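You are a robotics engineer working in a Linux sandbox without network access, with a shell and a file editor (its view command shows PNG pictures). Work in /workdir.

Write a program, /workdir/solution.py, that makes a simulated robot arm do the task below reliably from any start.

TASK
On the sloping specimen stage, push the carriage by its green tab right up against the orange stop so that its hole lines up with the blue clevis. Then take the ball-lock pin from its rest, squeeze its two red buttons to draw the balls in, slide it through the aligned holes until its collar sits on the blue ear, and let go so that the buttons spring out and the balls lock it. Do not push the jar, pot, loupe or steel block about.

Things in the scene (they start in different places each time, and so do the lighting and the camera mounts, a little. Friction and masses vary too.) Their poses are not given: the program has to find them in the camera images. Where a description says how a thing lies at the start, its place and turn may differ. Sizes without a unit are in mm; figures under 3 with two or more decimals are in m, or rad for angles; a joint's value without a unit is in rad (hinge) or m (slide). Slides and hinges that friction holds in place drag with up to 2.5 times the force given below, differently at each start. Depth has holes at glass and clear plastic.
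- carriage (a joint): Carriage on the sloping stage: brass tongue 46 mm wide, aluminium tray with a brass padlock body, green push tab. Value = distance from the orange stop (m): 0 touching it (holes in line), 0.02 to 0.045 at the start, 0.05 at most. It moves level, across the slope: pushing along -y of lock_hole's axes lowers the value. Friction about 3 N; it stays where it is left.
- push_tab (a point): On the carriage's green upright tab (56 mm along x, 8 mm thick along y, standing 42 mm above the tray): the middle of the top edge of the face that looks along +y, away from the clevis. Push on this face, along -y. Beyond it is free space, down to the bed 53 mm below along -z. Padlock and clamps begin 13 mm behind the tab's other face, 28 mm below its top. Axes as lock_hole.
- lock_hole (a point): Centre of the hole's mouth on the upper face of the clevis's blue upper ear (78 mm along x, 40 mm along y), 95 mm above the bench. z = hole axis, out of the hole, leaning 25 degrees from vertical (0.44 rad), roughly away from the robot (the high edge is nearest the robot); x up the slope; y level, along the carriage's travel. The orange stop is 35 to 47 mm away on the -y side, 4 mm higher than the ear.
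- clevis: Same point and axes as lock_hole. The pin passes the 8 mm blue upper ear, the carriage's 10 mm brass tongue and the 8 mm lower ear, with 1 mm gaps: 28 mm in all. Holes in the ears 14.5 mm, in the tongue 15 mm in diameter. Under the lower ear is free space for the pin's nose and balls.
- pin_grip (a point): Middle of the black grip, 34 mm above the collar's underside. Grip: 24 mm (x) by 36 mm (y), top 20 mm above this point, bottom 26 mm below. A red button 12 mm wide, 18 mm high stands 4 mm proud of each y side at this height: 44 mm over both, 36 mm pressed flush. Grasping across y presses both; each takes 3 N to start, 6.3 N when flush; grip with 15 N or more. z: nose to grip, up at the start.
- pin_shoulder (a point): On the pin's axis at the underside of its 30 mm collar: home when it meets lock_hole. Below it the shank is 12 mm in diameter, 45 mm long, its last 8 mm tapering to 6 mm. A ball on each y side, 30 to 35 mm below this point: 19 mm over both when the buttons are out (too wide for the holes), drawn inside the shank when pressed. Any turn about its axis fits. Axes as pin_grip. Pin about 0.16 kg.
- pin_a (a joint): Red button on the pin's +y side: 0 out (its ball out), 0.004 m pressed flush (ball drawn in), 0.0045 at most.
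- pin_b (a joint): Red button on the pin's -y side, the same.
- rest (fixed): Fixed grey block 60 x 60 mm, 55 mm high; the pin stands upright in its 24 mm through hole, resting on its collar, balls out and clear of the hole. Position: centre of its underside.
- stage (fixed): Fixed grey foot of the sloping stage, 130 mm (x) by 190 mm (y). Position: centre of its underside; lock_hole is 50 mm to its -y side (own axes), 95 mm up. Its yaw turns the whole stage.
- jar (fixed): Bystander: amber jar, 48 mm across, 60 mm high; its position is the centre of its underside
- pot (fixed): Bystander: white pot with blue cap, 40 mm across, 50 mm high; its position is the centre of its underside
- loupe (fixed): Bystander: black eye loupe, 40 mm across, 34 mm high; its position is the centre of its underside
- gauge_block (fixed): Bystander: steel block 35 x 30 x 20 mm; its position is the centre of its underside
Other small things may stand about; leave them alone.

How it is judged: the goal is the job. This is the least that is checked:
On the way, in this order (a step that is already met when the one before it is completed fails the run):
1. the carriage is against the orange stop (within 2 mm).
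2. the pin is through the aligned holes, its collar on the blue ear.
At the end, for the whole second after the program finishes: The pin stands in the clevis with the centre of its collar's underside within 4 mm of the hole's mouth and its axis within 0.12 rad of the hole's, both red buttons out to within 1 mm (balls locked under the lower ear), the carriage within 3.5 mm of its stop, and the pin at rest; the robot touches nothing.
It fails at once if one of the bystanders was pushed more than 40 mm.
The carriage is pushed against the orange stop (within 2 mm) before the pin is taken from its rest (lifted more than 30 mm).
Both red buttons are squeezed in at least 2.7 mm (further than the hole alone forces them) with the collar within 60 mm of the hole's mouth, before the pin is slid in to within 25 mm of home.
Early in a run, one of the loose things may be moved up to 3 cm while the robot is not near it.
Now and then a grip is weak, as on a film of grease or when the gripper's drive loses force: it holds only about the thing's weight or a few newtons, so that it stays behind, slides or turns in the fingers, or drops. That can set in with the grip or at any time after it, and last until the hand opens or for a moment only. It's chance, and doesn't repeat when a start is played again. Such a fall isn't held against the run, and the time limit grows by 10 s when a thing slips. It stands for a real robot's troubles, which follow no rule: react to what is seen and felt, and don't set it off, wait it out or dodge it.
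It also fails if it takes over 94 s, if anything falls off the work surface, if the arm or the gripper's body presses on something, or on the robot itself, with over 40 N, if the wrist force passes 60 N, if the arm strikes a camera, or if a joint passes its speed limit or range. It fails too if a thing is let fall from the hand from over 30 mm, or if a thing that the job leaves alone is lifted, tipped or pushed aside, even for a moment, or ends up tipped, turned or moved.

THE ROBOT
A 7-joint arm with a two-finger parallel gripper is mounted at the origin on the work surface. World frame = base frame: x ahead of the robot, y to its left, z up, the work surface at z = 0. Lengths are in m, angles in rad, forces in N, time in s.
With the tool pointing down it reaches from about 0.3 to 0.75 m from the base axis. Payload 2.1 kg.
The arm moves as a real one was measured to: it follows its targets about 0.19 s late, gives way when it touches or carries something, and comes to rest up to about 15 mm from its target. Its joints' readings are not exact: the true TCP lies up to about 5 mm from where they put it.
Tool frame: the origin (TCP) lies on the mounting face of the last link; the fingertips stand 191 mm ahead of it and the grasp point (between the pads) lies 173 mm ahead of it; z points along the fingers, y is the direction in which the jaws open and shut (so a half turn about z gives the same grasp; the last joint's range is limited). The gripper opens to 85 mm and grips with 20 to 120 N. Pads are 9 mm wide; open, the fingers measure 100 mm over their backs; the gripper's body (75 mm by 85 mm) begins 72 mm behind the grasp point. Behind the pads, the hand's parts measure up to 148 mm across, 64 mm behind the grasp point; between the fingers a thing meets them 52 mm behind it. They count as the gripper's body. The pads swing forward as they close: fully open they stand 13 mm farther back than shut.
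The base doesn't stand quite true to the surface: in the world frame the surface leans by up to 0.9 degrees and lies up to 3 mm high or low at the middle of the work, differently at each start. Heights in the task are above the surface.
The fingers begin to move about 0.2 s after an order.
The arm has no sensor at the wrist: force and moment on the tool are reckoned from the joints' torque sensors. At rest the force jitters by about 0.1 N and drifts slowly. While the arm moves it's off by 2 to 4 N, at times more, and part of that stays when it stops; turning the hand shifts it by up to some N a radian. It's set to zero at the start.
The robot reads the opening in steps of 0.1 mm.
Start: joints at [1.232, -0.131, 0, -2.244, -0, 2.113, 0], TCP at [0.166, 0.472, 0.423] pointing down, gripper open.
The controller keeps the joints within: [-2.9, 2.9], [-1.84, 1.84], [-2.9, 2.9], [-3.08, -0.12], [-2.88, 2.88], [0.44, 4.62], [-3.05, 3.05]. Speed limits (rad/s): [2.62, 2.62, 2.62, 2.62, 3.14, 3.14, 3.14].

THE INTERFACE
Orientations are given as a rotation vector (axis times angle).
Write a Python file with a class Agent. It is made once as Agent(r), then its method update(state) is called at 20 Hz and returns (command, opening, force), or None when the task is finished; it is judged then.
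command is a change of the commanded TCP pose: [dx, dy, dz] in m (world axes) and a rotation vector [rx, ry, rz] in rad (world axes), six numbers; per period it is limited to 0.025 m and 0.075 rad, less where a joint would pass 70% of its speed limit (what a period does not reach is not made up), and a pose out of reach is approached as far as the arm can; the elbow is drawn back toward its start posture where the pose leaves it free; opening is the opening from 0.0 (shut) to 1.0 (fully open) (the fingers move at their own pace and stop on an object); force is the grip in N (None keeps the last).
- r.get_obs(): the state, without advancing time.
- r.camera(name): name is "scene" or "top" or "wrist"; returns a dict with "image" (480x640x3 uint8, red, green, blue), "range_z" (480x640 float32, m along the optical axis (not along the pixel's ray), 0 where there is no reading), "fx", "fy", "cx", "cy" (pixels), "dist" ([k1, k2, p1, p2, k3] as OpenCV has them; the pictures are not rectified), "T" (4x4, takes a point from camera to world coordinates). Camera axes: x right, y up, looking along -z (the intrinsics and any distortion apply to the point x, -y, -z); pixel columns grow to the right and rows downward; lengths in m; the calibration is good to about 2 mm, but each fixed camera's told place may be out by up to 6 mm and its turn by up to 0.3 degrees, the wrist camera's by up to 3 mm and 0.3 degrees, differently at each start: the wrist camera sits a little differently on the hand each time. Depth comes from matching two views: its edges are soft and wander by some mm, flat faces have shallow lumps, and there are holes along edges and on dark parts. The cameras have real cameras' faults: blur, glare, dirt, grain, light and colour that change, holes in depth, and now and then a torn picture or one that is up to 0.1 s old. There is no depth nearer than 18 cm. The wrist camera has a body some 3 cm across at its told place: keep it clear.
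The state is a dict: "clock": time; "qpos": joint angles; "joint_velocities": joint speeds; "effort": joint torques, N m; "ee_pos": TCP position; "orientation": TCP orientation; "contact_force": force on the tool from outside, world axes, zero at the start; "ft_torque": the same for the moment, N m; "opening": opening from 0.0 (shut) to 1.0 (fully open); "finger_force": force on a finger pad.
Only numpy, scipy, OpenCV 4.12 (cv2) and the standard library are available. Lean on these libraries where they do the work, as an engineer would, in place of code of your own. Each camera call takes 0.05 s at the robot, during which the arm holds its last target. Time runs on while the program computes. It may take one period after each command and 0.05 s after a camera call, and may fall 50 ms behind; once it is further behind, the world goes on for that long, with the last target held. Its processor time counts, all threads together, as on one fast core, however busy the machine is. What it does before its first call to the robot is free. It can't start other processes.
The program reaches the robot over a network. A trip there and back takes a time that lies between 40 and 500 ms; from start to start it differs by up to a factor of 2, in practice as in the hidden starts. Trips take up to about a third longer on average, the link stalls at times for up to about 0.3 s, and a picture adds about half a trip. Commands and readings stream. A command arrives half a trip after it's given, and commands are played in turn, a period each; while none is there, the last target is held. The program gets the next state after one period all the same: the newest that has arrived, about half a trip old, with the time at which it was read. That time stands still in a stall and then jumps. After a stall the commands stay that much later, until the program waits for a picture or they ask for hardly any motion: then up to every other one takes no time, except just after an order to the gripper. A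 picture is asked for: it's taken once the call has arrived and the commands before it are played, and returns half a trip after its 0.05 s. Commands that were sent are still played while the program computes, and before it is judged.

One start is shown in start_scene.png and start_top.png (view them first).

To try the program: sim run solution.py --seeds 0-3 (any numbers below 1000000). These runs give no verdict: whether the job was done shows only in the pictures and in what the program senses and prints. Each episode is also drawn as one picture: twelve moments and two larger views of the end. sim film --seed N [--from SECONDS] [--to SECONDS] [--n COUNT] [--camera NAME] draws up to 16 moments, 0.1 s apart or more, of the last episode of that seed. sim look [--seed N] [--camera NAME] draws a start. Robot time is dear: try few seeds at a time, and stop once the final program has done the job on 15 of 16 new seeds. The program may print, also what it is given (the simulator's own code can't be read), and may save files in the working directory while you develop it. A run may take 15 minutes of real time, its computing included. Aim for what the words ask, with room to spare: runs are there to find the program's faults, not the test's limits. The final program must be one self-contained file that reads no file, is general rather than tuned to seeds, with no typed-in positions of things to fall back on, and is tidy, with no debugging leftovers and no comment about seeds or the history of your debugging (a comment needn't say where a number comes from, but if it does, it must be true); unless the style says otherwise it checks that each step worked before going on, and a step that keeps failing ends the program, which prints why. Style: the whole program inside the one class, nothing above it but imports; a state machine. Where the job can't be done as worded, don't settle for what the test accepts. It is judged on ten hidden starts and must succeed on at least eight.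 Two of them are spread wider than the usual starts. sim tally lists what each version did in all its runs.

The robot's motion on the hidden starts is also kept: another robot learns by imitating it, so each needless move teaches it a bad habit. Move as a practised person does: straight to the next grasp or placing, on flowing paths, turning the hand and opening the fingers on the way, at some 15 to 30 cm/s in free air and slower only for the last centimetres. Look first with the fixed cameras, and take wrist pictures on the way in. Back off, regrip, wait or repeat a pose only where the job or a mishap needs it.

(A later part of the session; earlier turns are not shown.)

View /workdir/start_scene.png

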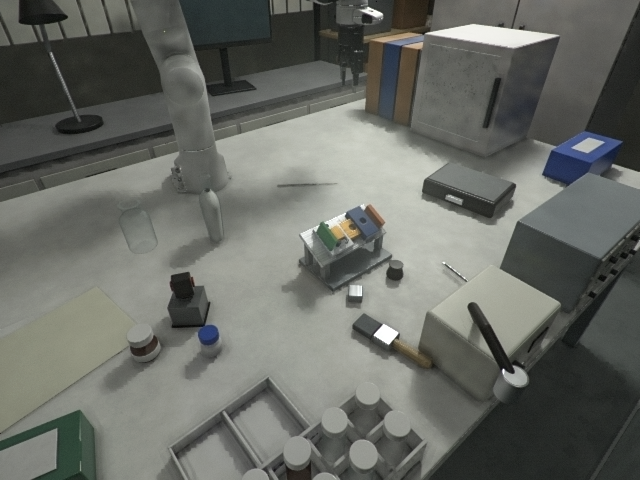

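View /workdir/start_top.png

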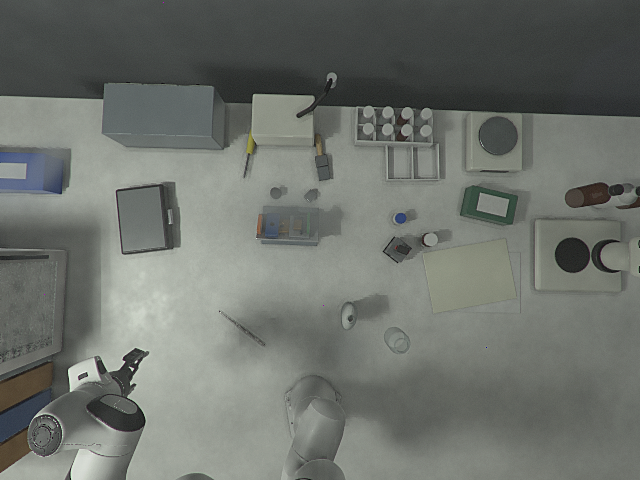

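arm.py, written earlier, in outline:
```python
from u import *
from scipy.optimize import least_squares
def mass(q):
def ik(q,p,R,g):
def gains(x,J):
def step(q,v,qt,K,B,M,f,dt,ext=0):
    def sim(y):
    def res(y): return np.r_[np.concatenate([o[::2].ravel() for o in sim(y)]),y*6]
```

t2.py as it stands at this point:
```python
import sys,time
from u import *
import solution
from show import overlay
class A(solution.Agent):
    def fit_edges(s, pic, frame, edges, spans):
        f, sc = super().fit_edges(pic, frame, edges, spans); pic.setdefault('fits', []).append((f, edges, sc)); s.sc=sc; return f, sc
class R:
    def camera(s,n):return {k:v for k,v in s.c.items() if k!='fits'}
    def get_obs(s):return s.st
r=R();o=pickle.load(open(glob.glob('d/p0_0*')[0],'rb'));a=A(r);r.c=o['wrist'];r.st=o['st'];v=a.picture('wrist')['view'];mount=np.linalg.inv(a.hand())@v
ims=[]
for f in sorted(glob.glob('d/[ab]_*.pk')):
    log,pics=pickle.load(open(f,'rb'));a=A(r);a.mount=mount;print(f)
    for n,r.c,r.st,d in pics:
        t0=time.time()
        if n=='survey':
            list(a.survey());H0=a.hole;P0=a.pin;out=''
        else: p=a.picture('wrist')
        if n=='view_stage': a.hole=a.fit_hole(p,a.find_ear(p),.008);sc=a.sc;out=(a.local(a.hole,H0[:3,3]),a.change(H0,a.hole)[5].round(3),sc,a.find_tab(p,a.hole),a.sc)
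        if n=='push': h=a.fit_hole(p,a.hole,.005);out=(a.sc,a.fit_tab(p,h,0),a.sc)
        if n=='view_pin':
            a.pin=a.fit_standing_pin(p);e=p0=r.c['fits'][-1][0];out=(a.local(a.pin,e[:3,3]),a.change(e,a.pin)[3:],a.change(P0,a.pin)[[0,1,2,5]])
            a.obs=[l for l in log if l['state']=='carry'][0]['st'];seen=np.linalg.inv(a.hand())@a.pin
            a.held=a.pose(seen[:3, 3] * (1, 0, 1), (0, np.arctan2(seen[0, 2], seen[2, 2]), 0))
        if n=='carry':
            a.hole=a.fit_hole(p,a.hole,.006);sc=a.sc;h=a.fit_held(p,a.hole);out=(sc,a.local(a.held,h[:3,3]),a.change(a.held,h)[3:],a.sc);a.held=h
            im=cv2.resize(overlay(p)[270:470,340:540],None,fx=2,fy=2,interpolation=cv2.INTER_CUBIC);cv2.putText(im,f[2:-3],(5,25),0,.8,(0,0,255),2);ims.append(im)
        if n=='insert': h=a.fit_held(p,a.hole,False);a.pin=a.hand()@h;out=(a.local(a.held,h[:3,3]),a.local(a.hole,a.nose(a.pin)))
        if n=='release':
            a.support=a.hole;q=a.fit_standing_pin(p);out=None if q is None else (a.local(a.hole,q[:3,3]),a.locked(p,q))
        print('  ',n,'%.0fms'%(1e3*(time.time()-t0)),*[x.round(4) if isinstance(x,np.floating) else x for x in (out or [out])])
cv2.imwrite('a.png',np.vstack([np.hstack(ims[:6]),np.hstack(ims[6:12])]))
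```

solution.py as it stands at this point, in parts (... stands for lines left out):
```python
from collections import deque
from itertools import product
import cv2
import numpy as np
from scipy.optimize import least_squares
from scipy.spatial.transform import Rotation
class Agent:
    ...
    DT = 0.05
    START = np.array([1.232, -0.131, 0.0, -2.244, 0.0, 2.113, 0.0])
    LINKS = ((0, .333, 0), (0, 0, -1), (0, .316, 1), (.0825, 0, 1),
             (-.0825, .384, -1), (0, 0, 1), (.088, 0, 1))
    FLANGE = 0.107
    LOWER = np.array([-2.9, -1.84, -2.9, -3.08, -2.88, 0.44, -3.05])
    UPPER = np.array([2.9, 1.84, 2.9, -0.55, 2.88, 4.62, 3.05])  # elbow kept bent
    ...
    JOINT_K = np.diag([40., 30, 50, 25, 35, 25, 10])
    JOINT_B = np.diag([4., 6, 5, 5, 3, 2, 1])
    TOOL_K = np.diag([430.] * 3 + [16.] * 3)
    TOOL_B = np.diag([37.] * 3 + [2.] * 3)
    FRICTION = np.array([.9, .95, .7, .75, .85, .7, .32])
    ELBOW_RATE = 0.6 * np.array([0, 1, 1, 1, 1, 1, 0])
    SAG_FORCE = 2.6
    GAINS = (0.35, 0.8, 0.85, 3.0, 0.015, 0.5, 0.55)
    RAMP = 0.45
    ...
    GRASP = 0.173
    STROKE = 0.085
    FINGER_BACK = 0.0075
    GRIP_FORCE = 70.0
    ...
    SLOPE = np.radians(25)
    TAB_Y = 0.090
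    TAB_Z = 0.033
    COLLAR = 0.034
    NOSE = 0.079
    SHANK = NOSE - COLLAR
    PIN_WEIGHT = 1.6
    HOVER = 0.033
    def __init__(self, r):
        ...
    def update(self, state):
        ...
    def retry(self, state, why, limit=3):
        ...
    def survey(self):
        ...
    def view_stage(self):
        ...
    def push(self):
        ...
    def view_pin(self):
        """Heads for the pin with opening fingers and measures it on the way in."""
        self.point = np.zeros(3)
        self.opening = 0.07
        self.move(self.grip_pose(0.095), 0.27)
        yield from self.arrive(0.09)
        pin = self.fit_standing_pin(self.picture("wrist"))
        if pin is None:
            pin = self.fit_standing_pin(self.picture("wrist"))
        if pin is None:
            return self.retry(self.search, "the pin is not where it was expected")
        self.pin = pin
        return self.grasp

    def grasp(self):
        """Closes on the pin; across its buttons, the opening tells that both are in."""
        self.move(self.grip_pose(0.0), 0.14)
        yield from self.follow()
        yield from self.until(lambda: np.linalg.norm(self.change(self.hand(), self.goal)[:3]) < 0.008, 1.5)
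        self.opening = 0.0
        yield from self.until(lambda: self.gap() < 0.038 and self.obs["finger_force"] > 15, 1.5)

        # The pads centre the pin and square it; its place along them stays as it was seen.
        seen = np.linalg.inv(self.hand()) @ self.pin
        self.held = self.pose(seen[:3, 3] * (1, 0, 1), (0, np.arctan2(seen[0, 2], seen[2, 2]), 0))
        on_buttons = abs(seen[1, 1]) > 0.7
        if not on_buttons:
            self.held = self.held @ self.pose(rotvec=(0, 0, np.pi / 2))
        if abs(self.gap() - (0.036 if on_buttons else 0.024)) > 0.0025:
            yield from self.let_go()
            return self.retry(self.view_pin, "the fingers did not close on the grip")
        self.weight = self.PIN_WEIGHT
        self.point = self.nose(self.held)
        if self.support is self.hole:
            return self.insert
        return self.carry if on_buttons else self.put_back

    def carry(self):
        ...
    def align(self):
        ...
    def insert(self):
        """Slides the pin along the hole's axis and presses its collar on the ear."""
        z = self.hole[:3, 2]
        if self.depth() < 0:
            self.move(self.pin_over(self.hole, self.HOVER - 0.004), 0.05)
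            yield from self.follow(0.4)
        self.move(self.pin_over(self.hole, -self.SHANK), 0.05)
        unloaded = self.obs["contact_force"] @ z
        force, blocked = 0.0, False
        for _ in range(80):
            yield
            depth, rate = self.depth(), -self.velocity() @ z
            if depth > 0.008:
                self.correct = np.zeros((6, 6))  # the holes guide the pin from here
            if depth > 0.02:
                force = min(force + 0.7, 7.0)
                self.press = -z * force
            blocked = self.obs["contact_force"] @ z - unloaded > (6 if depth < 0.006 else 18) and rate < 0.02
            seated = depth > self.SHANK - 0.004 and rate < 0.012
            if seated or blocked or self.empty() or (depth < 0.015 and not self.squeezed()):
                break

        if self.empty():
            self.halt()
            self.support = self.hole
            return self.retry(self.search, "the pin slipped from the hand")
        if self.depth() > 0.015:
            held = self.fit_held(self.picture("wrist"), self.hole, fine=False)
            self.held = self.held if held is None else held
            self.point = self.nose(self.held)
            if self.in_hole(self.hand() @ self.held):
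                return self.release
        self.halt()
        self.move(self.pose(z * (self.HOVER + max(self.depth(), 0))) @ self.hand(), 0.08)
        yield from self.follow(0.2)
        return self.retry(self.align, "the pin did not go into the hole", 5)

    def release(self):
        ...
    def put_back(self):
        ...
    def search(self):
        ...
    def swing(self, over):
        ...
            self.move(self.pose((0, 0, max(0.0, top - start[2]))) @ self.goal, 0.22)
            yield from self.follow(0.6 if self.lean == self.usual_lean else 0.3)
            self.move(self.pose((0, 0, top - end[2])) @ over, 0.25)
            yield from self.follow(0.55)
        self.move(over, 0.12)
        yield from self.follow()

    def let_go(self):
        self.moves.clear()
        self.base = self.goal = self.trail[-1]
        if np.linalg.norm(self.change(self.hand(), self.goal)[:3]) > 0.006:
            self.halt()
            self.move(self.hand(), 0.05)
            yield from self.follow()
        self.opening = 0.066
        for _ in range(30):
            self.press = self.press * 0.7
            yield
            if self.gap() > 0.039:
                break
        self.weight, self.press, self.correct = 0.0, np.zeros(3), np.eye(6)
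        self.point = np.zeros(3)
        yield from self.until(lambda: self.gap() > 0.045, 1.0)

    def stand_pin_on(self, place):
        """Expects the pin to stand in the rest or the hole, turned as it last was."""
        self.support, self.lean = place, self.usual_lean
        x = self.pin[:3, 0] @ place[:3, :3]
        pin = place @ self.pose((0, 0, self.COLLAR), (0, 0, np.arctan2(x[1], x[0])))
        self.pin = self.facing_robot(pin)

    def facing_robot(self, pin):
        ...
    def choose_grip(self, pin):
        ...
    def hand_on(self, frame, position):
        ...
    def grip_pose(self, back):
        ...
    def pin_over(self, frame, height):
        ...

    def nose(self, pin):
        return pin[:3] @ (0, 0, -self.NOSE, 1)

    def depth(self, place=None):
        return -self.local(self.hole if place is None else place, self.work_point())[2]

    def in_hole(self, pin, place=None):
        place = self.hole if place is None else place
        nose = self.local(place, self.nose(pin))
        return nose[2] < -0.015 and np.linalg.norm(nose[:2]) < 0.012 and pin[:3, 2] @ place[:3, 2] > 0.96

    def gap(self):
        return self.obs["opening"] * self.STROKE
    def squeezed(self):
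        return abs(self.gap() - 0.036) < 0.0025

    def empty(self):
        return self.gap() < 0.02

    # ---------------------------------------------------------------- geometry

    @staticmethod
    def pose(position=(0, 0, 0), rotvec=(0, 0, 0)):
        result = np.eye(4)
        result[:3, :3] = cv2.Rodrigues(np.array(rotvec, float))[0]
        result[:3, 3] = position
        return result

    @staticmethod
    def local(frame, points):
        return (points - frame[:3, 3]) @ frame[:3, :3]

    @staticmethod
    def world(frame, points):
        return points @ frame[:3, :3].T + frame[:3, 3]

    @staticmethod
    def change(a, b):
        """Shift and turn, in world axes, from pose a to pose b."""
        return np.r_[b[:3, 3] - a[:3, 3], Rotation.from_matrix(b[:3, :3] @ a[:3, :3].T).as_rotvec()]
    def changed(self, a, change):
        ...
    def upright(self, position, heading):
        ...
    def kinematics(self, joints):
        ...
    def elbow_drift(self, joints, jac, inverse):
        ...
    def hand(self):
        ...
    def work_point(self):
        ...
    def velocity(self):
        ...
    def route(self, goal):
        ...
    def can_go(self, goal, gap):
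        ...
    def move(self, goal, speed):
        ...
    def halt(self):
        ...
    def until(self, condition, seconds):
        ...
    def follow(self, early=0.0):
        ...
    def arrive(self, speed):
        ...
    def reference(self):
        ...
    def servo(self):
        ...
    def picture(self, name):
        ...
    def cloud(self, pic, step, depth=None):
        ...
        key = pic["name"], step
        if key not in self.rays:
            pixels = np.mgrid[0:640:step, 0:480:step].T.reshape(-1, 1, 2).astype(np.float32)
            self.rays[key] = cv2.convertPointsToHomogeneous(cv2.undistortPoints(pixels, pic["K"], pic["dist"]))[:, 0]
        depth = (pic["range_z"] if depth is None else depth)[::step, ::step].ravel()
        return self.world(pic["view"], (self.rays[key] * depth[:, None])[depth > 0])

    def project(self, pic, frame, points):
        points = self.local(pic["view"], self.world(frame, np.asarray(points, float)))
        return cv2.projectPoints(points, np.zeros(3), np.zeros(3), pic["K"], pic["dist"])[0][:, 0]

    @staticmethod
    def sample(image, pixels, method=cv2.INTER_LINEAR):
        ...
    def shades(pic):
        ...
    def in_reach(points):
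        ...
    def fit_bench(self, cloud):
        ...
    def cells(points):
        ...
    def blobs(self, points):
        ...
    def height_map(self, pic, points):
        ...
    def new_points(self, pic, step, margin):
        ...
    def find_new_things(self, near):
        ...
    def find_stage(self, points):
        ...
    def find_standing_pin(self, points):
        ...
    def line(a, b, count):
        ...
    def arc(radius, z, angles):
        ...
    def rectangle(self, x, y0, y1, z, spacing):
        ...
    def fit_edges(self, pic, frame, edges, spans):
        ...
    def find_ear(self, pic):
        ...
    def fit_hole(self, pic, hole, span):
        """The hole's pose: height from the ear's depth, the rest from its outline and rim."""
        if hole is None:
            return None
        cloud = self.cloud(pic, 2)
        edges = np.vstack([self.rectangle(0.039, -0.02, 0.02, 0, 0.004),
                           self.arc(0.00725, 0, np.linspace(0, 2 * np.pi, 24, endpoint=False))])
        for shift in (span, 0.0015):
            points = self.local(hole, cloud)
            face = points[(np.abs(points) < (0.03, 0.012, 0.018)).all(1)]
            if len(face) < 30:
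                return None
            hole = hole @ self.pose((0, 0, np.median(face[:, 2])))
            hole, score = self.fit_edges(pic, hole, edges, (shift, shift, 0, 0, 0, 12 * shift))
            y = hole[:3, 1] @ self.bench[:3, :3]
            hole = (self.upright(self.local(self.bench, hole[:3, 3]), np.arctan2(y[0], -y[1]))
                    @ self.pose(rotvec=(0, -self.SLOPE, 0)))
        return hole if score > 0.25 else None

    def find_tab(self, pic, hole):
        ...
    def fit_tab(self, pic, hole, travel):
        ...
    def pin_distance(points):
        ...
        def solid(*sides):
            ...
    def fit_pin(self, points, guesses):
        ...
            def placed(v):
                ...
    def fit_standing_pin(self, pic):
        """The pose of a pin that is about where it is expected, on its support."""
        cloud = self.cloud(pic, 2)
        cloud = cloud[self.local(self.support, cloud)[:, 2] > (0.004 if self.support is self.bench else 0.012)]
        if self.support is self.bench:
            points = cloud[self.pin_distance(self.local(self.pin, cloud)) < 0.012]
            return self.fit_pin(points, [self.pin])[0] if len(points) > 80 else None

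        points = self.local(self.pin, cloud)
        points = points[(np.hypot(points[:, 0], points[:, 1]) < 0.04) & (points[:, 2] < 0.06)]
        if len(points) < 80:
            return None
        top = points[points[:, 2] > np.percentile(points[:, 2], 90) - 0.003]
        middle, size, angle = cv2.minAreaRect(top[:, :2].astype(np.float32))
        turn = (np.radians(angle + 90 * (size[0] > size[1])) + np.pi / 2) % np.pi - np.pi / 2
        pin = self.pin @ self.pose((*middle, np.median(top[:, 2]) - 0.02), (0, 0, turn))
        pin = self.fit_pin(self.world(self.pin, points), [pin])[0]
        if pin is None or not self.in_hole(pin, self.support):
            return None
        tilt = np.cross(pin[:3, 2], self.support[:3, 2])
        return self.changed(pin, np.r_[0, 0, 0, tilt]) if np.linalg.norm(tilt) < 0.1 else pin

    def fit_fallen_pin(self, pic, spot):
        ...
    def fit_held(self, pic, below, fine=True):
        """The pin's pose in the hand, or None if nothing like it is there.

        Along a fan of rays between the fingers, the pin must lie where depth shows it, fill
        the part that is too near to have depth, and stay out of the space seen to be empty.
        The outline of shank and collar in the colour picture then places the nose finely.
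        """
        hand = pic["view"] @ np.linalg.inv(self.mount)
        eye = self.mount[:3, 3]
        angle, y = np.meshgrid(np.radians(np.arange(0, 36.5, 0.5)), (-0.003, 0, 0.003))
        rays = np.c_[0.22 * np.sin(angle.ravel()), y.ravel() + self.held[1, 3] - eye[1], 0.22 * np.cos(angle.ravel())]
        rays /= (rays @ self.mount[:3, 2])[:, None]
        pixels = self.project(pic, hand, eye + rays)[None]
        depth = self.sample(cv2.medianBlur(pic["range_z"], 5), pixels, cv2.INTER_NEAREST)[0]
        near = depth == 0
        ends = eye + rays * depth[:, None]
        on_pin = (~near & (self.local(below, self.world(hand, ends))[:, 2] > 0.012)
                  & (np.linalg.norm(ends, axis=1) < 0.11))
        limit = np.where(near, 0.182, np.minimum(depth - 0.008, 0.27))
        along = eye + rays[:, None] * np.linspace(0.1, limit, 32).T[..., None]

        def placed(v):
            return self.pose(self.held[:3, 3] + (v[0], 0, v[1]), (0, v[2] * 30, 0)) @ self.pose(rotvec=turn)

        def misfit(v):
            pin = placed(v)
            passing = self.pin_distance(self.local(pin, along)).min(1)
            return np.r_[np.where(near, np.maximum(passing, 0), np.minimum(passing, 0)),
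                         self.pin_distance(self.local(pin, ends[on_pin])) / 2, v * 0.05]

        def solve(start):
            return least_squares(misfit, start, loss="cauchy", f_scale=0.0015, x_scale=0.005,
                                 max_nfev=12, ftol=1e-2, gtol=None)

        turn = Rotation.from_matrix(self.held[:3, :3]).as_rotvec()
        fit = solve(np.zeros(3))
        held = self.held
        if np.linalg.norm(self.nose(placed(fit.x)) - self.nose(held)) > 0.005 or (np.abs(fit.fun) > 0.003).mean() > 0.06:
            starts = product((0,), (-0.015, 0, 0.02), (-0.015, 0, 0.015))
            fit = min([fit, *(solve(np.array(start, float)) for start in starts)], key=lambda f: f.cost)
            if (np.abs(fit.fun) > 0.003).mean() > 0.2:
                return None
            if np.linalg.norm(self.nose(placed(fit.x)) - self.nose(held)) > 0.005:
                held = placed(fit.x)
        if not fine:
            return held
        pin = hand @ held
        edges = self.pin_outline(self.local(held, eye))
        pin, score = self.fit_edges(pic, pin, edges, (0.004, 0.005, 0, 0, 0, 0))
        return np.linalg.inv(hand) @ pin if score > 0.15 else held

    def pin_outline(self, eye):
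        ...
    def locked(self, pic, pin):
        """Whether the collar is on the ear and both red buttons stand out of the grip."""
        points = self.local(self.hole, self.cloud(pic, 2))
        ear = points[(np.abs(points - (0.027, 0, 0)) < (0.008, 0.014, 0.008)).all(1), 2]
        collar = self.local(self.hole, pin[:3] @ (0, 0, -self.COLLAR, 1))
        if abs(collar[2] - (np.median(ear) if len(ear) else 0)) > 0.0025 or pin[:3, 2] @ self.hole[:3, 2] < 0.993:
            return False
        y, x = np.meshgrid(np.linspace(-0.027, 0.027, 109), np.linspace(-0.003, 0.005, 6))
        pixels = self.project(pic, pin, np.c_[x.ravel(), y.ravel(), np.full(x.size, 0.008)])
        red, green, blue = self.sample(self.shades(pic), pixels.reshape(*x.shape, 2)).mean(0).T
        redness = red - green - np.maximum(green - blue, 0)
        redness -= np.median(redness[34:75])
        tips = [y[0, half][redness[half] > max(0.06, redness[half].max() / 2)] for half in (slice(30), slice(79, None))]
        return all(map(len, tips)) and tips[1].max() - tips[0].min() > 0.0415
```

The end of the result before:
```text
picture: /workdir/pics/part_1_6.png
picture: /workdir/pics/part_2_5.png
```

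```bash
cd /workdir; python3 - <<'E'
s=open('solution.py').read()
def rep(a,b):
    global s
    assert s.count(a)==1,(s.count(a),a)
    s=s.replace(a,b)
rep("return abs(self.gap() - 0.036) < 0.0025","return 0.032 < self.gap() < 0.0378")
rep("if abs(self.gap() - (0.036 if on_buttons else 0.024)) > 0.0025:","if not (self.squeezed() if on_buttons else 0.02 < self.gap() < 0.026):")
rep("return self.gap() < 0.02\n","return self.gap() < 0.018\n")
i=s.index("    def let_go(self):");j=s.index("    def stand_pin_on")
s=s[:i]+'''    def let_go(self):
        """Eases the buttons out. The pads draw back as they open and would lift the pin
        off its seat, so the hand keeps pressing lightly until they have left it."""
        press = self.press
        self.halt()
        if np.linalg.norm(self.change(self.hand(), self.goal)[:3]) > 0.007:
            self.move(self.hand(), 0.05)
            yield from self.follow()
        self.correct = np.zeros((6, 6))
        self.press = press * 0.8
        for self.opening in np.linspace(self.gap() + 0.002, 0.046, 6):
            yield
        self.opening = 0.066
        yield from self.until(lambda: False, 0.15)
        self.weight, self.press, self.point = 0.0, np.zeros(3), np.zeros(3)
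        yield from self.until(lambda: self.gap() > 0.042, 1.0)
        self.correct = np.eye(6)

'''+s[j:]
rep("""        top = points[points[:, 2] > np.percentile(points[:, 2], 90) - 0.003]
""","""        top = points[points[:, 2] > np.percentile(points[:, 2], 85) - 0.003]
        top = max(self.blobs(top), key=len, default=top)
""")
rep("""        cloud = self.cloud(pic, 2)
        cloud = cloud[self.local(self.support""","""        cloud = self.cloud(pic, 2, self.firm_depth(pic))
        cloud = cloud[self.local(self.support""")
rep("""    def project(self""","""    @staticmethod
    def firm_depth(pic):
        \"\"\"Depth without the points that trail off the edges of things.\"\"\"
        depth = cv2.medianBlur(pic["range_z"], 3)
        return depth * (cv2.morphologyEx(depth, cv2.MORPH_GRADIENT, np.ones((3, 3))) < 0.007)

    def project(self""")
rep("not self.in_hole(pin, self.support):","not self.in_hole(pin, self.support, 0.035):")
rep("def in_hole(self, pin, place=None):\n        place = self.hole if place is None else place","def in_hole(self, pin, place, radius=0.012):")
rep("np.linalg.norm(nose[:2]) < 0.012 and","np.linalg.norm(nose[:2]) < radius and")
rep("self.in_hole(self.hand() @ self.held)","self.in_hole(self.hand() @ self.held, self.hole)")
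rep("""            return self.retry(self.search, "the pin is not where it was expected")
        self.pin = pin
""","""            return self.retry(self.search, "the pin is not where it was expected")
        self.pin = pin
        if not self.tries.keys() & self.MISHAPS:
            pass
""".replace("""        if not self.tries.keys() & self.MISHAPS:
            pass
""","""        if self.held is None and self.support is self.rest:  # untouched, it marks the rest's hole
            self.support = self.rest = pin @ self.pose((0, 0, -self.COLLAR))
"""))
rep("> 0.0025 or pin[:3, 2] @ self.hole[:3, 2] < 0.993","> 0.003 or pin[:3, 2] @ self.hole[:3, 2] < 0.987")
open('solution.py','w').write(s)
E
sed -i "s/a.support=a.hole;q=/a.support=a.hole;a.pin=a.hole@a.pose((0,0,.034));q=/" t2.py; OMP_NUM_THREADS=1 python3 t2.py
```

View /workdir/a.png

```text
d/a_4212.pk
   survey 63ms 
   view_stage 37ms [ 0.0054 -0.0039  0.0034] 0.045 0.5662 0.0204 0.5524
   push 26ms 0.5123 -0.0007 0.468
   view_pin 9ms [ 0.001   0.0044 -0.0001] [ 0.0005 -0.0006 -0.032 ] [-0.0052 -0.0056 -0.0022 -0.1293]
   carry 45ms 0.5008 [-0.002  -0.0009  0.    ] [0. 0. 0.] 0.4422
   insert 8ms [0. 0. 0.] [ 0.0014  0.0006 -0.0455]
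   release 11ms [-0.0045  0.001   0.0352] True
d/a_4213.pk
   survey 52ms 
   view_stage 37ms [ 0.0013 -0.0196 -0.0036] -0.019 0.5296 0.0395 0.3924
   push 22ms 0.5506 -0.0007 0.3783
   view_pin 8ms [ 0.0016 -0.0015 -0.0002] [ 0.0004  0.0005 -0.0047] [ 0.01   -0.011   0.0024 -0.0833]
   carry 37ms 0.411 [-0.0004  0.0025  0.    ] [-0.  0.  0.] 0.535
   insert 112ms [-0.0168  0.     -0.0158] [ 0.0494 -0.0017 -0.0232]
   release 14ms [-0.0058  0.0003  0.035 ] True
d/b_6314.pk
   survey 51ms 
   view_stage 34ms [ 0.0046 -0.0049  0.0045] 0.016 0.4393 0.0359 0.4555
   push 22ms 0.439 0.0007 0.4304
   view_pin 7ms [ 0.0014  0.0014 -0.0001] [ 0.0002 -0.0006 -0.0175] [-0.0045 -0.0087 -0.0033 -0.009 ]
   carry 36ms 0.4991 [0.0001 0.0002 0.    ] [-0.  0.  0.] 0.4035
   insert 8ms [0. 0. 0.] [ 0.0032  0.0008 -0.0453]
   release 13ms [-0.002  -0.      0.0339] True
d/b_6317.pk
   survey 51ms 
   view_stage 35ms [ 0.0004 -0.0035 -0.0023] -0.012 0.6024 0.0337 0.4931
   push 22ms 0.5416 -0.0007 0.4452
   view_pin 8ms [ 0.0015  0.0007 -0.0002] [ 0.0015 -0.0023 -0.0428] [0.0005 0.0027 0.004  0.1093]
   carry 37ms 0.5568 [ 0.0003  0.0004 -0.    ] [ 0. -0.  0.] 0.4473
   insert 6ms [0. 0. 0.] [ 0.0023 -0.0025 -0.0445]
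   release 13ms [-0.0022  0.0009  0.034 ] True
d/b_6318.pk
   survey 55ms 
   view_stage 36ms [-0.0006 -0.0079 -0.0009] -0.009 0.6134 0.043 0.4601
   push 22ms 0.5988 0.0006 0.4286
   view_pin 7ms [ 0.0015  0.0006 -0.0002] [ 0.0008 -0.0005 -0.042 ] [ 0.003  -0.0001  0.0022  0.1547]
   carry 36ms 0.5556 [ 0.0006 -0.0004 -0.    ] [ 0. -0.  0.] 0.4157
   insert 5ms [0. 0. 0.] [-0.0077 -0.0043 -0.0016]
   release 2ms None
d/b_6319.pk
   survey 50ms 
   view_stage 36ms [ 0.0047 -0.003  -0.0085] 0.031 0.6024 0.0393 0.4908
   push 21ms 0.5653 -0.0001 0.4499
   view_pin 8ms [ 0.0014 -0.0003 -0.0002] [-0.0001 -0.0007 -0.0353] [ 0.0041 -0.0088  0.0074  0.1017]
   carry 38ms 0.5977 [-0.0011  0.0008  0.    ] [-0.  0. -0.] 0.4413
   insert 120ms [-0.0221  0.     -0.0171] [ 0.0489  0.0006 -0.0206]
   release 12ms [-0.0012 -0.0001  0.0342] True
d/b_7745.pk
   survey 51ms 
   view_stage 37ms [ 0.0066 -0.0021 -0.0062] 0.018 0.4943 0.0431 0.4027
   push 23ms 0.5109 -0.0007 0.4664
   view_pin 9ms [ 0.0016 -0.0001 -0.0001] [-0.0005 -0.0002 -0.0879] [ 0.003  -0.0021  0.0037  0.0271]
   carry 39ms 0.3781 [-0.0015  0.0001 -0.    ] [0. 0. 0.] 0.549
   insert 8ms [0. 0. 0.] [ 0.0026 -0.0006 -0.0452]
   release 13ms [-0.0048  0.0002  0.0353] True
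d/b_7775.pk
   survey 65ms 
   view_stage 36ms [ 0.0016 -0.0069 -0.0011] 0.003 0.5583 0.0302 0.4314
   push 23ms 0.5119 -0.0007 0.426
   view_pin 8ms [ 0.0015  0.0007 -0.0001] [ 0.0009 -0.0012 -0.0358] [ 0.0044 -0.0036  0.0022 -0.1755]
   carry 37ms 0.5329 [0.0005 0.0013 0.    ] [ 0. -0.  0.] 0.4647
   insert 9ms [0. 0. 0.] [-0.0096 -0.0042 -0.0009]
   release 3ms None
d/b_7861.pk
   survey 51ms 
   view_stage 38ms [ 0.0029 -0.0034  0.0021] 0.047 0.5697 0.0241 0.4501
   push 22ms 0.4492 -0.0006 0.4688
   view_pin 8ms [ 0.0016 -0.0002 -0.0002] [ 0.0002 -0.0012 -0.0221] [ 0.002  -0.0054 -0.0012  0.0537]
   carry 42ms 0.5843 [-0.0003  0.0014 -0.    ] [ 0. -0. -0.] 0.5021
   insert 4ms [0. 0. 0.] [ 0.0011  0.0002 -0.0451]
   release 14ms [-0.0013  0.0007  0.034 ] True
d/b_7864.pk
   survey 53ms 
   view_stage 36ms [-0.0075 -0.0065  0.0026] 0.001 0.463 0.0403 0.4509
   push 23ms 0.4962 0.0013 0.3956
   view_pin 9ms [ 0.0012  0.0015 -0.    ] [ 0.0006 -0.0006 -0.0366] [-0.0029 -0.0027  0.0028 -0.2146]
   carry 39ms 0.5015 [-0.0007 -0.0001  0.    ] [0. 0. 0.] 0.3475
   insert 8ms [0. 0. 0.] [ 0.0001 -0.0017 -0.0446]
   release 12ms [-0.0017 -0.0005  0.0344] True
d/b_9285.pk
   survey 55ms 
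   view_stage 38ms [ 0.0035 -0.0053 -0.0076] 0.004 0.6163 0.0379 0.4676
   push 22ms 0.553 -0.0005 0.4495
   view_pin 8ms [ 0.0015 -0.0015 -0.0001] [ 0.0006 -0.0014  0.0264] [ 0.0042 -0.0073  0.0101 -0.0078]
   carry 45ms 0.5409 [-0.0021  0.0022 -0.    ] [0. 0. 0.] 0.4432
   insert 8ms [0. 0. 0.] [ 0.0013 -0.0014 -0.0452]
   release 15ms [-0.0008 -0.001   0.034 ] True
d/b_9398.pk
   survey 54ms 
   view_stage 36ms [ 0.0124  0.0027 -0.0093] 0.002 0.6082 0.027 0.4441
   push 22ms 0.5533 0.001 0.4293
   view_pin 7ms [ 0.0019  0.0003 -0.0001] [ 0.0003 -0.0013 -0.0437] [ 0.0069 -0.0036  0.0055 -0.1651]
   carry 37ms 0.5423 [0.0001 0.0002 0.    ] [-0.  0.  0.] 0.4253
   insert 9ms [0. 0. 0.] [ 0.0015  0.0007 -0.0448]
   release 13ms [-0.001   0.0013  0.034 ] True
```

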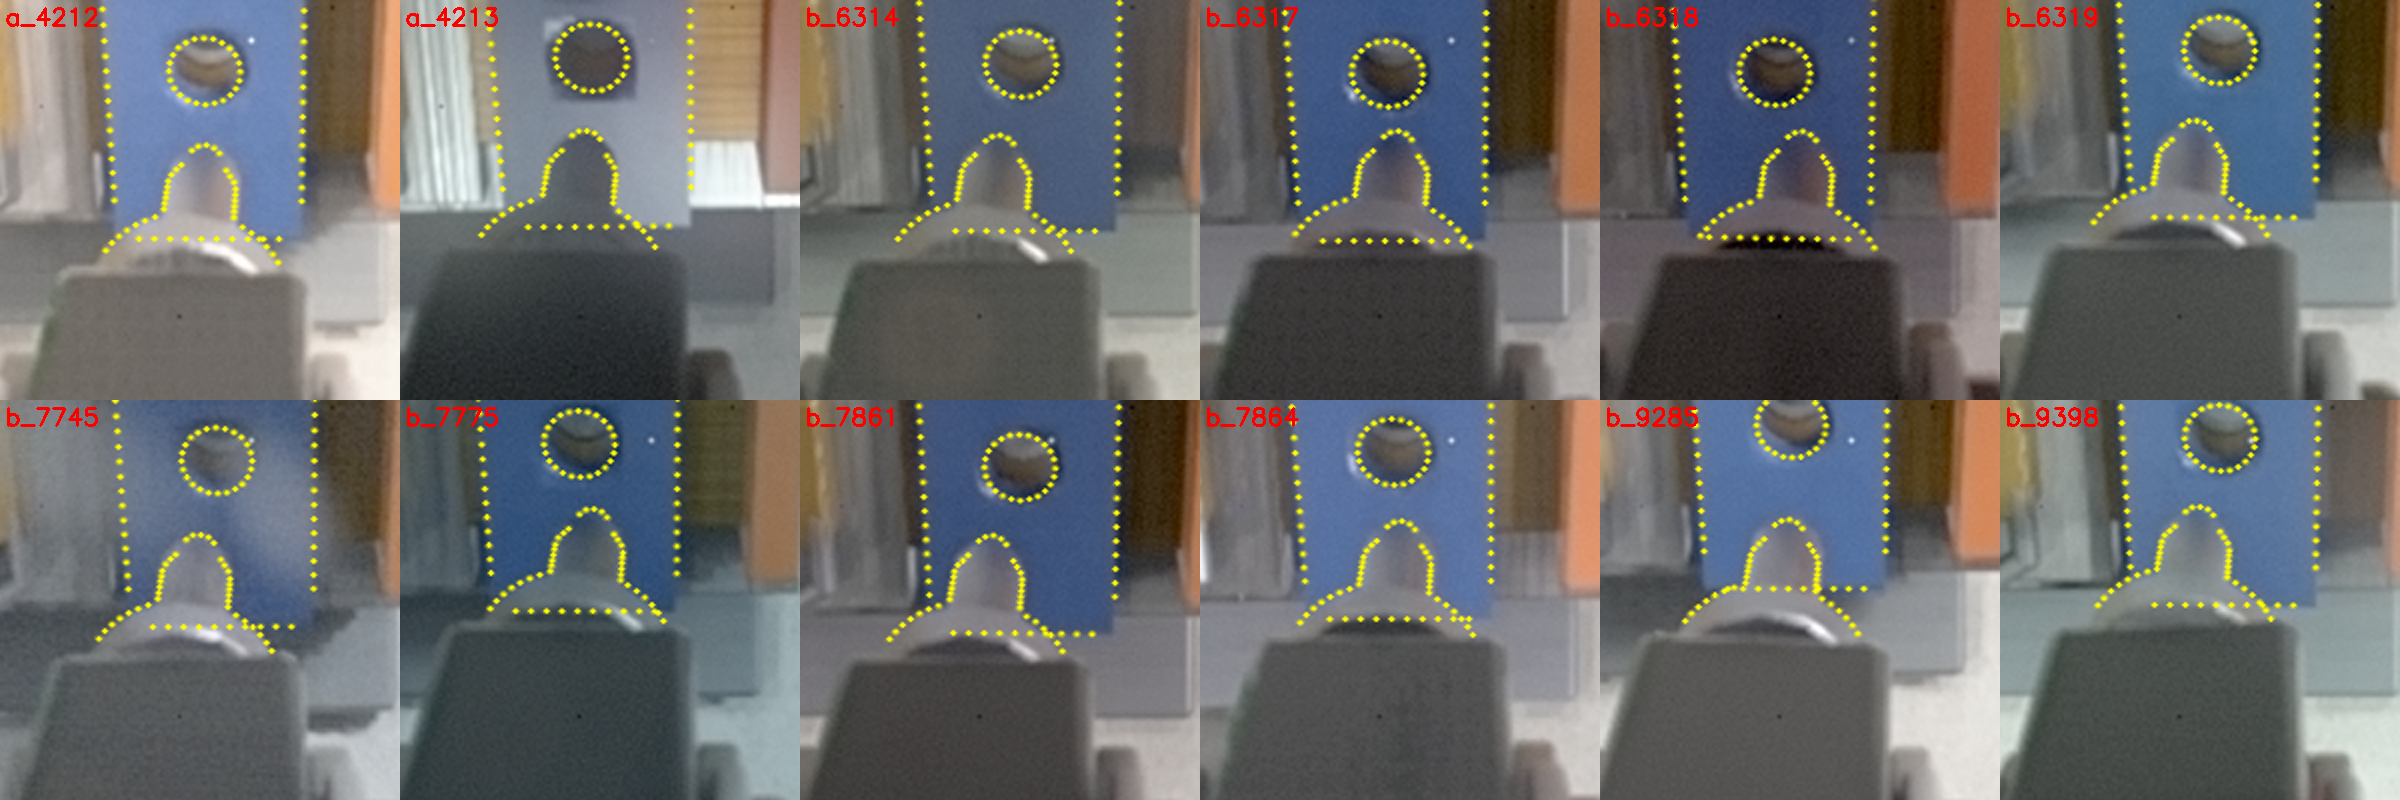

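```bash
cd /workdir; python3 - <<'E'
s=open('solution.py').read()
def rep(a,b):
    global s
    assert s.count(a)==1,(s.count(a),a)
    s=s.replace(a,b)
rep("""        near = depth == 0
        ends""","""        # Where what lies below is itself too near to have depth, no reading tells nothing.
        telling = (depth > 0) | (self.local(below, self.world(hand, eye + 0.19 * rays))[:, 2] > 0)
        rays, depth = rays[telling], depth[telling]
        near = depth == 0
        ends""")
open('solution.py','w').write(s)
E
OMP_NUM_THREADS=1 python3 t2.py | grep insert
cat > tune2.py <<'E'
from arm import *
from multiprocessing import Pool
import solution
Y=np.load('arm2.npy')
class Done(Exception):pass
def trial(a):
    par,seed=a;rng=np.random.default_rng(seed)
    x=X0*np.exp(Y[:26]);x[18:25]*=rng.uniform(.85,1.18,7)
    if seed%3==0: x[:18]=[40,30,50,25,35,25,10,430,16,4,6,5,5,3,2,1,37,2];x[18:25]=np.array([.9,1.1,.7,.75,.9,.7,.32])*rng.uniform(.85,1.18,7)
    class A(solution.Agent):
        GAINS=par[:7];HOVER=par[7]
        def picture(s,n):
            for _ in range(nd+1): world(None)
            s.obs=S[-nd];s.trail.extend([s.trail[-1]]*4)
        def fit_hole(s,*a): return s.hole@s.pose(rng.normal(0,.0012,3))
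        def fit_held(s,*a,**k): return s.held@s.pose(rng.normal(0,.0012,3)*[1,1.3,0])
        def move(s,g,v): return super().move(g,par[8] if v==.05 else v)
    g=A(None);g.bench=np.eye(4);sg=rng.choice([-1,1])
    hp=np.array([rng.uniform(.41,.6),sg*rng.uniform(.08,.3),.095]);yaw=np.arctan2(hp[1],hp[0])*0+rng.uniform(-.4,.4)
    g.hole=g.upright(hp,yaw)@g.pose(rotvec=(0,-g.SLOPE,0));g.lean=g.usual_lean=np.interp(np.hypot(*hp[:2]),(.58,.68),(.24,.44))
    pp=np.array([rng.uniform(.44,.57),-sg*rng.uniform(.05,.25),.089]);pin=g.upright(pp,rng.uniform(-.7,.7));h=g.hand_on(pin,(0,0,0));g.held=np.linalg.inv(h)@pin
    q=Q0.copy();q[0]=q[6]=np.arctan2(pp[1],pp[0]);T=h@g.pose((0,0,-.173))
    for i in range(12):q=ik(q,T[:3,3],T[:3,:3],.3)
    g.target=T;g.base=g.goal=h;g.trail.extend([h]*13);g.point=g.nose(g.held);g.weight=1.6;g.state=g.carry
    W=dict(q=q,v=np.zeros(7),qt=q.copy(),t=0,T=T);nd=rng.integers(5,9);S=[];bias=rng.uniform(2,3.4)+1.6
    def world(c):
        if c is not None: W['T']=g.changed(W['T'],c);W['qt']=ik(W['qt'],W['T'][:3,3],W['T'][:3,:3],.03)
        p,R,J=fk(W['q']);K,B=gains(x,J);M=mass(W['q'])*.92+x[25]*np.eye(7)
        for _ in range(2):W['q'],W['v']=step(W['q'],W['v'],W['qt'],K,B,M,x[18:25],.025,-bias*J[2])
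        p,R,J=fk(W['q']);W['t']+=.05
        S.append(dict(clock=W['t'],qpos=W['q'],joint_velocities=W['v'],ee_pos=p,orientation=Ro.from_matrix(R).as_rotvec(),opening=.4,contact_force=np.zeros(3)))
    for _ in range(nd):world(None)
    E=[];C=[];low=1
    for k in range(300):
        c=g.update(S[-nd])[0];world(c);o=g.obs;g.obs=S[-1];e=g.local(g.hole,g.work_point());g.obs=o
        if g.state==g.insert:E.append(e);C.append(c)
        elif k>25:low=min(low,e[2])
        if E and e[2]<-.004:break
    E=np.array(E);m=E[:,2]<.005
    return np.linalg.norm(E[m,:2],axis=1).max()*1e3,W['t'],np.abs(np.diff(C,2,axis=0))[:,:3].mean()*1e3,low*1e3
if __name__=='__main__':
  with Pool(4) as P:
    def ev(p):
        r=np.array(P.map(trial,[(tuple(p),s) for s in range(36)]));return np.sqrt((r[:,0]**2).mean())+.15*r[:,0].max()+.3*r[:,1].mean()+1.0*r[:,2].mean(),r
    p=np.r_[solution.Agent.GAINS,.033,.05];b,r=ev(p);print(p,b,r.mean(0),r.max(0))
    for it in range(2):
      for i in (0,1,2,3,4,5,6,8):
        for f in ((1.5,.67) if i in (0,1,3,4) else (1.2,.8)):
            t=p.copy();t[i]*=f;c,r=ev(t)
            if c<b-.01:b=c;p=t;print(p,round(b,3),r.mean(0),r.max(0),r[:,3].min());break
E
time OMP_NUM_THREADS=1 python3 tune2.py
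```

```text
   insert 8ms [0. 0. 0.] [ 0.0014  0.0006 -0.0455]
   insert 125ms [ 0.0054 -0.      0.005 ] [-0.0013 -0.0014 -0.0392]
   insert 9ms [0. 0. 0.] [ 0.0032  0.0008 -0.0453]
   insert 6ms [0. 0. 0.] [ 0.0023 -0.0025 -0.0445]
   insert 5ms [0. 0. 0.] [-0.0077 -0.0043 -0.0016]
   insert 12ms [0. 0. 0.] [ 0.0015  0.0007 -0.0452]
   insert 8ms [0. 0. 0.] [ 0.0026 -0.0006 -0.0452]
   insert 8ms [0. 0. 0.] [-0.0096 -0.0042 -0.0009]
   insert 3ms [0. 0. 0.] [ 0.0011  0.0002 -0.0451]
   insert 7ms [0. 0. 0.] [ 0.0001 -0.0017 -0.0446]
   insert 7ms [0. 0. 0.] [ 0.0013 -0.0014 -0.0452]
   insert 8ms [0. 0. 0.] [ 0.0015  0.0007 -0.0448]
[0.35  0.8   0.85  3.    0.015 0.5   0.55  0.033 0.05 ] 2.7454314793505015 [ 0.8795  4.7083  0.0753 27.9105] [ 1.7649  5.65    0.2119 30.9337]
[0.2345 0.8    0.85   3.     0.015  0.5    0.55   0.033  0.05  ] 2.726 [ 0.8449  4.7083  0.066  27.9171] [ 1.8365  5.65    0.2114 30.9469] 7.231436361540969
[0.2345 0.8    1.02   3.     0.015  0.5    0.55   0.033  0.05  ] 2.485 [ 0.6609  4.7014  0.0722 27.829 ] [ 1.6092  5.65    0.2712 30.9367] 7.255712985047241
[0.2345 0.8    1.02   2.01   0.015  0.5    0.55   0.033  0.05  ] 2.473 [ 0.6603  4.6986  0.0707 27.8372] [ 1.5819  5.65    0.2519 30.9279] 7.254488776109227
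[0.2345 0.8    1.02   2.01   0.01   0.5    0.55   0.033  0.05  ] 2.393 [ 0.6051  4.7014  0.0813 27.7817] [ 1.2841  5.65    0.3534 30.9481] 7.225815832341597
[0.2345 0.8    1.02   2.01   0.01   0.5    0.66   0.033  0.05  ] 2.372 [ 0.5905  4.6778  0.0864 27.5893] [ 1.3493  5.6     0.3482 30.6702] 7.660849192036893
[0.2345 0.8    1.02   2.01   0.01   0.5    0.66   0.033  0.04  ] 2.327 [ 0.5151  4.8597  0.0695 27.5893] [ 1.3404  5.75    0.2491 30.6702] 7.660849192036893
[0.2345 0.8    1.02   3.015  0.01   0.5    0.66   0.033  0.04  ] 2.31 [ 0.508   4.8597  0.0681 27.5936] [ 1.2927  5.75    0.2222 30.6823] 7.661023895576596

real	0m42.096s
user	2m39.321s
sys	0m0.155s
```

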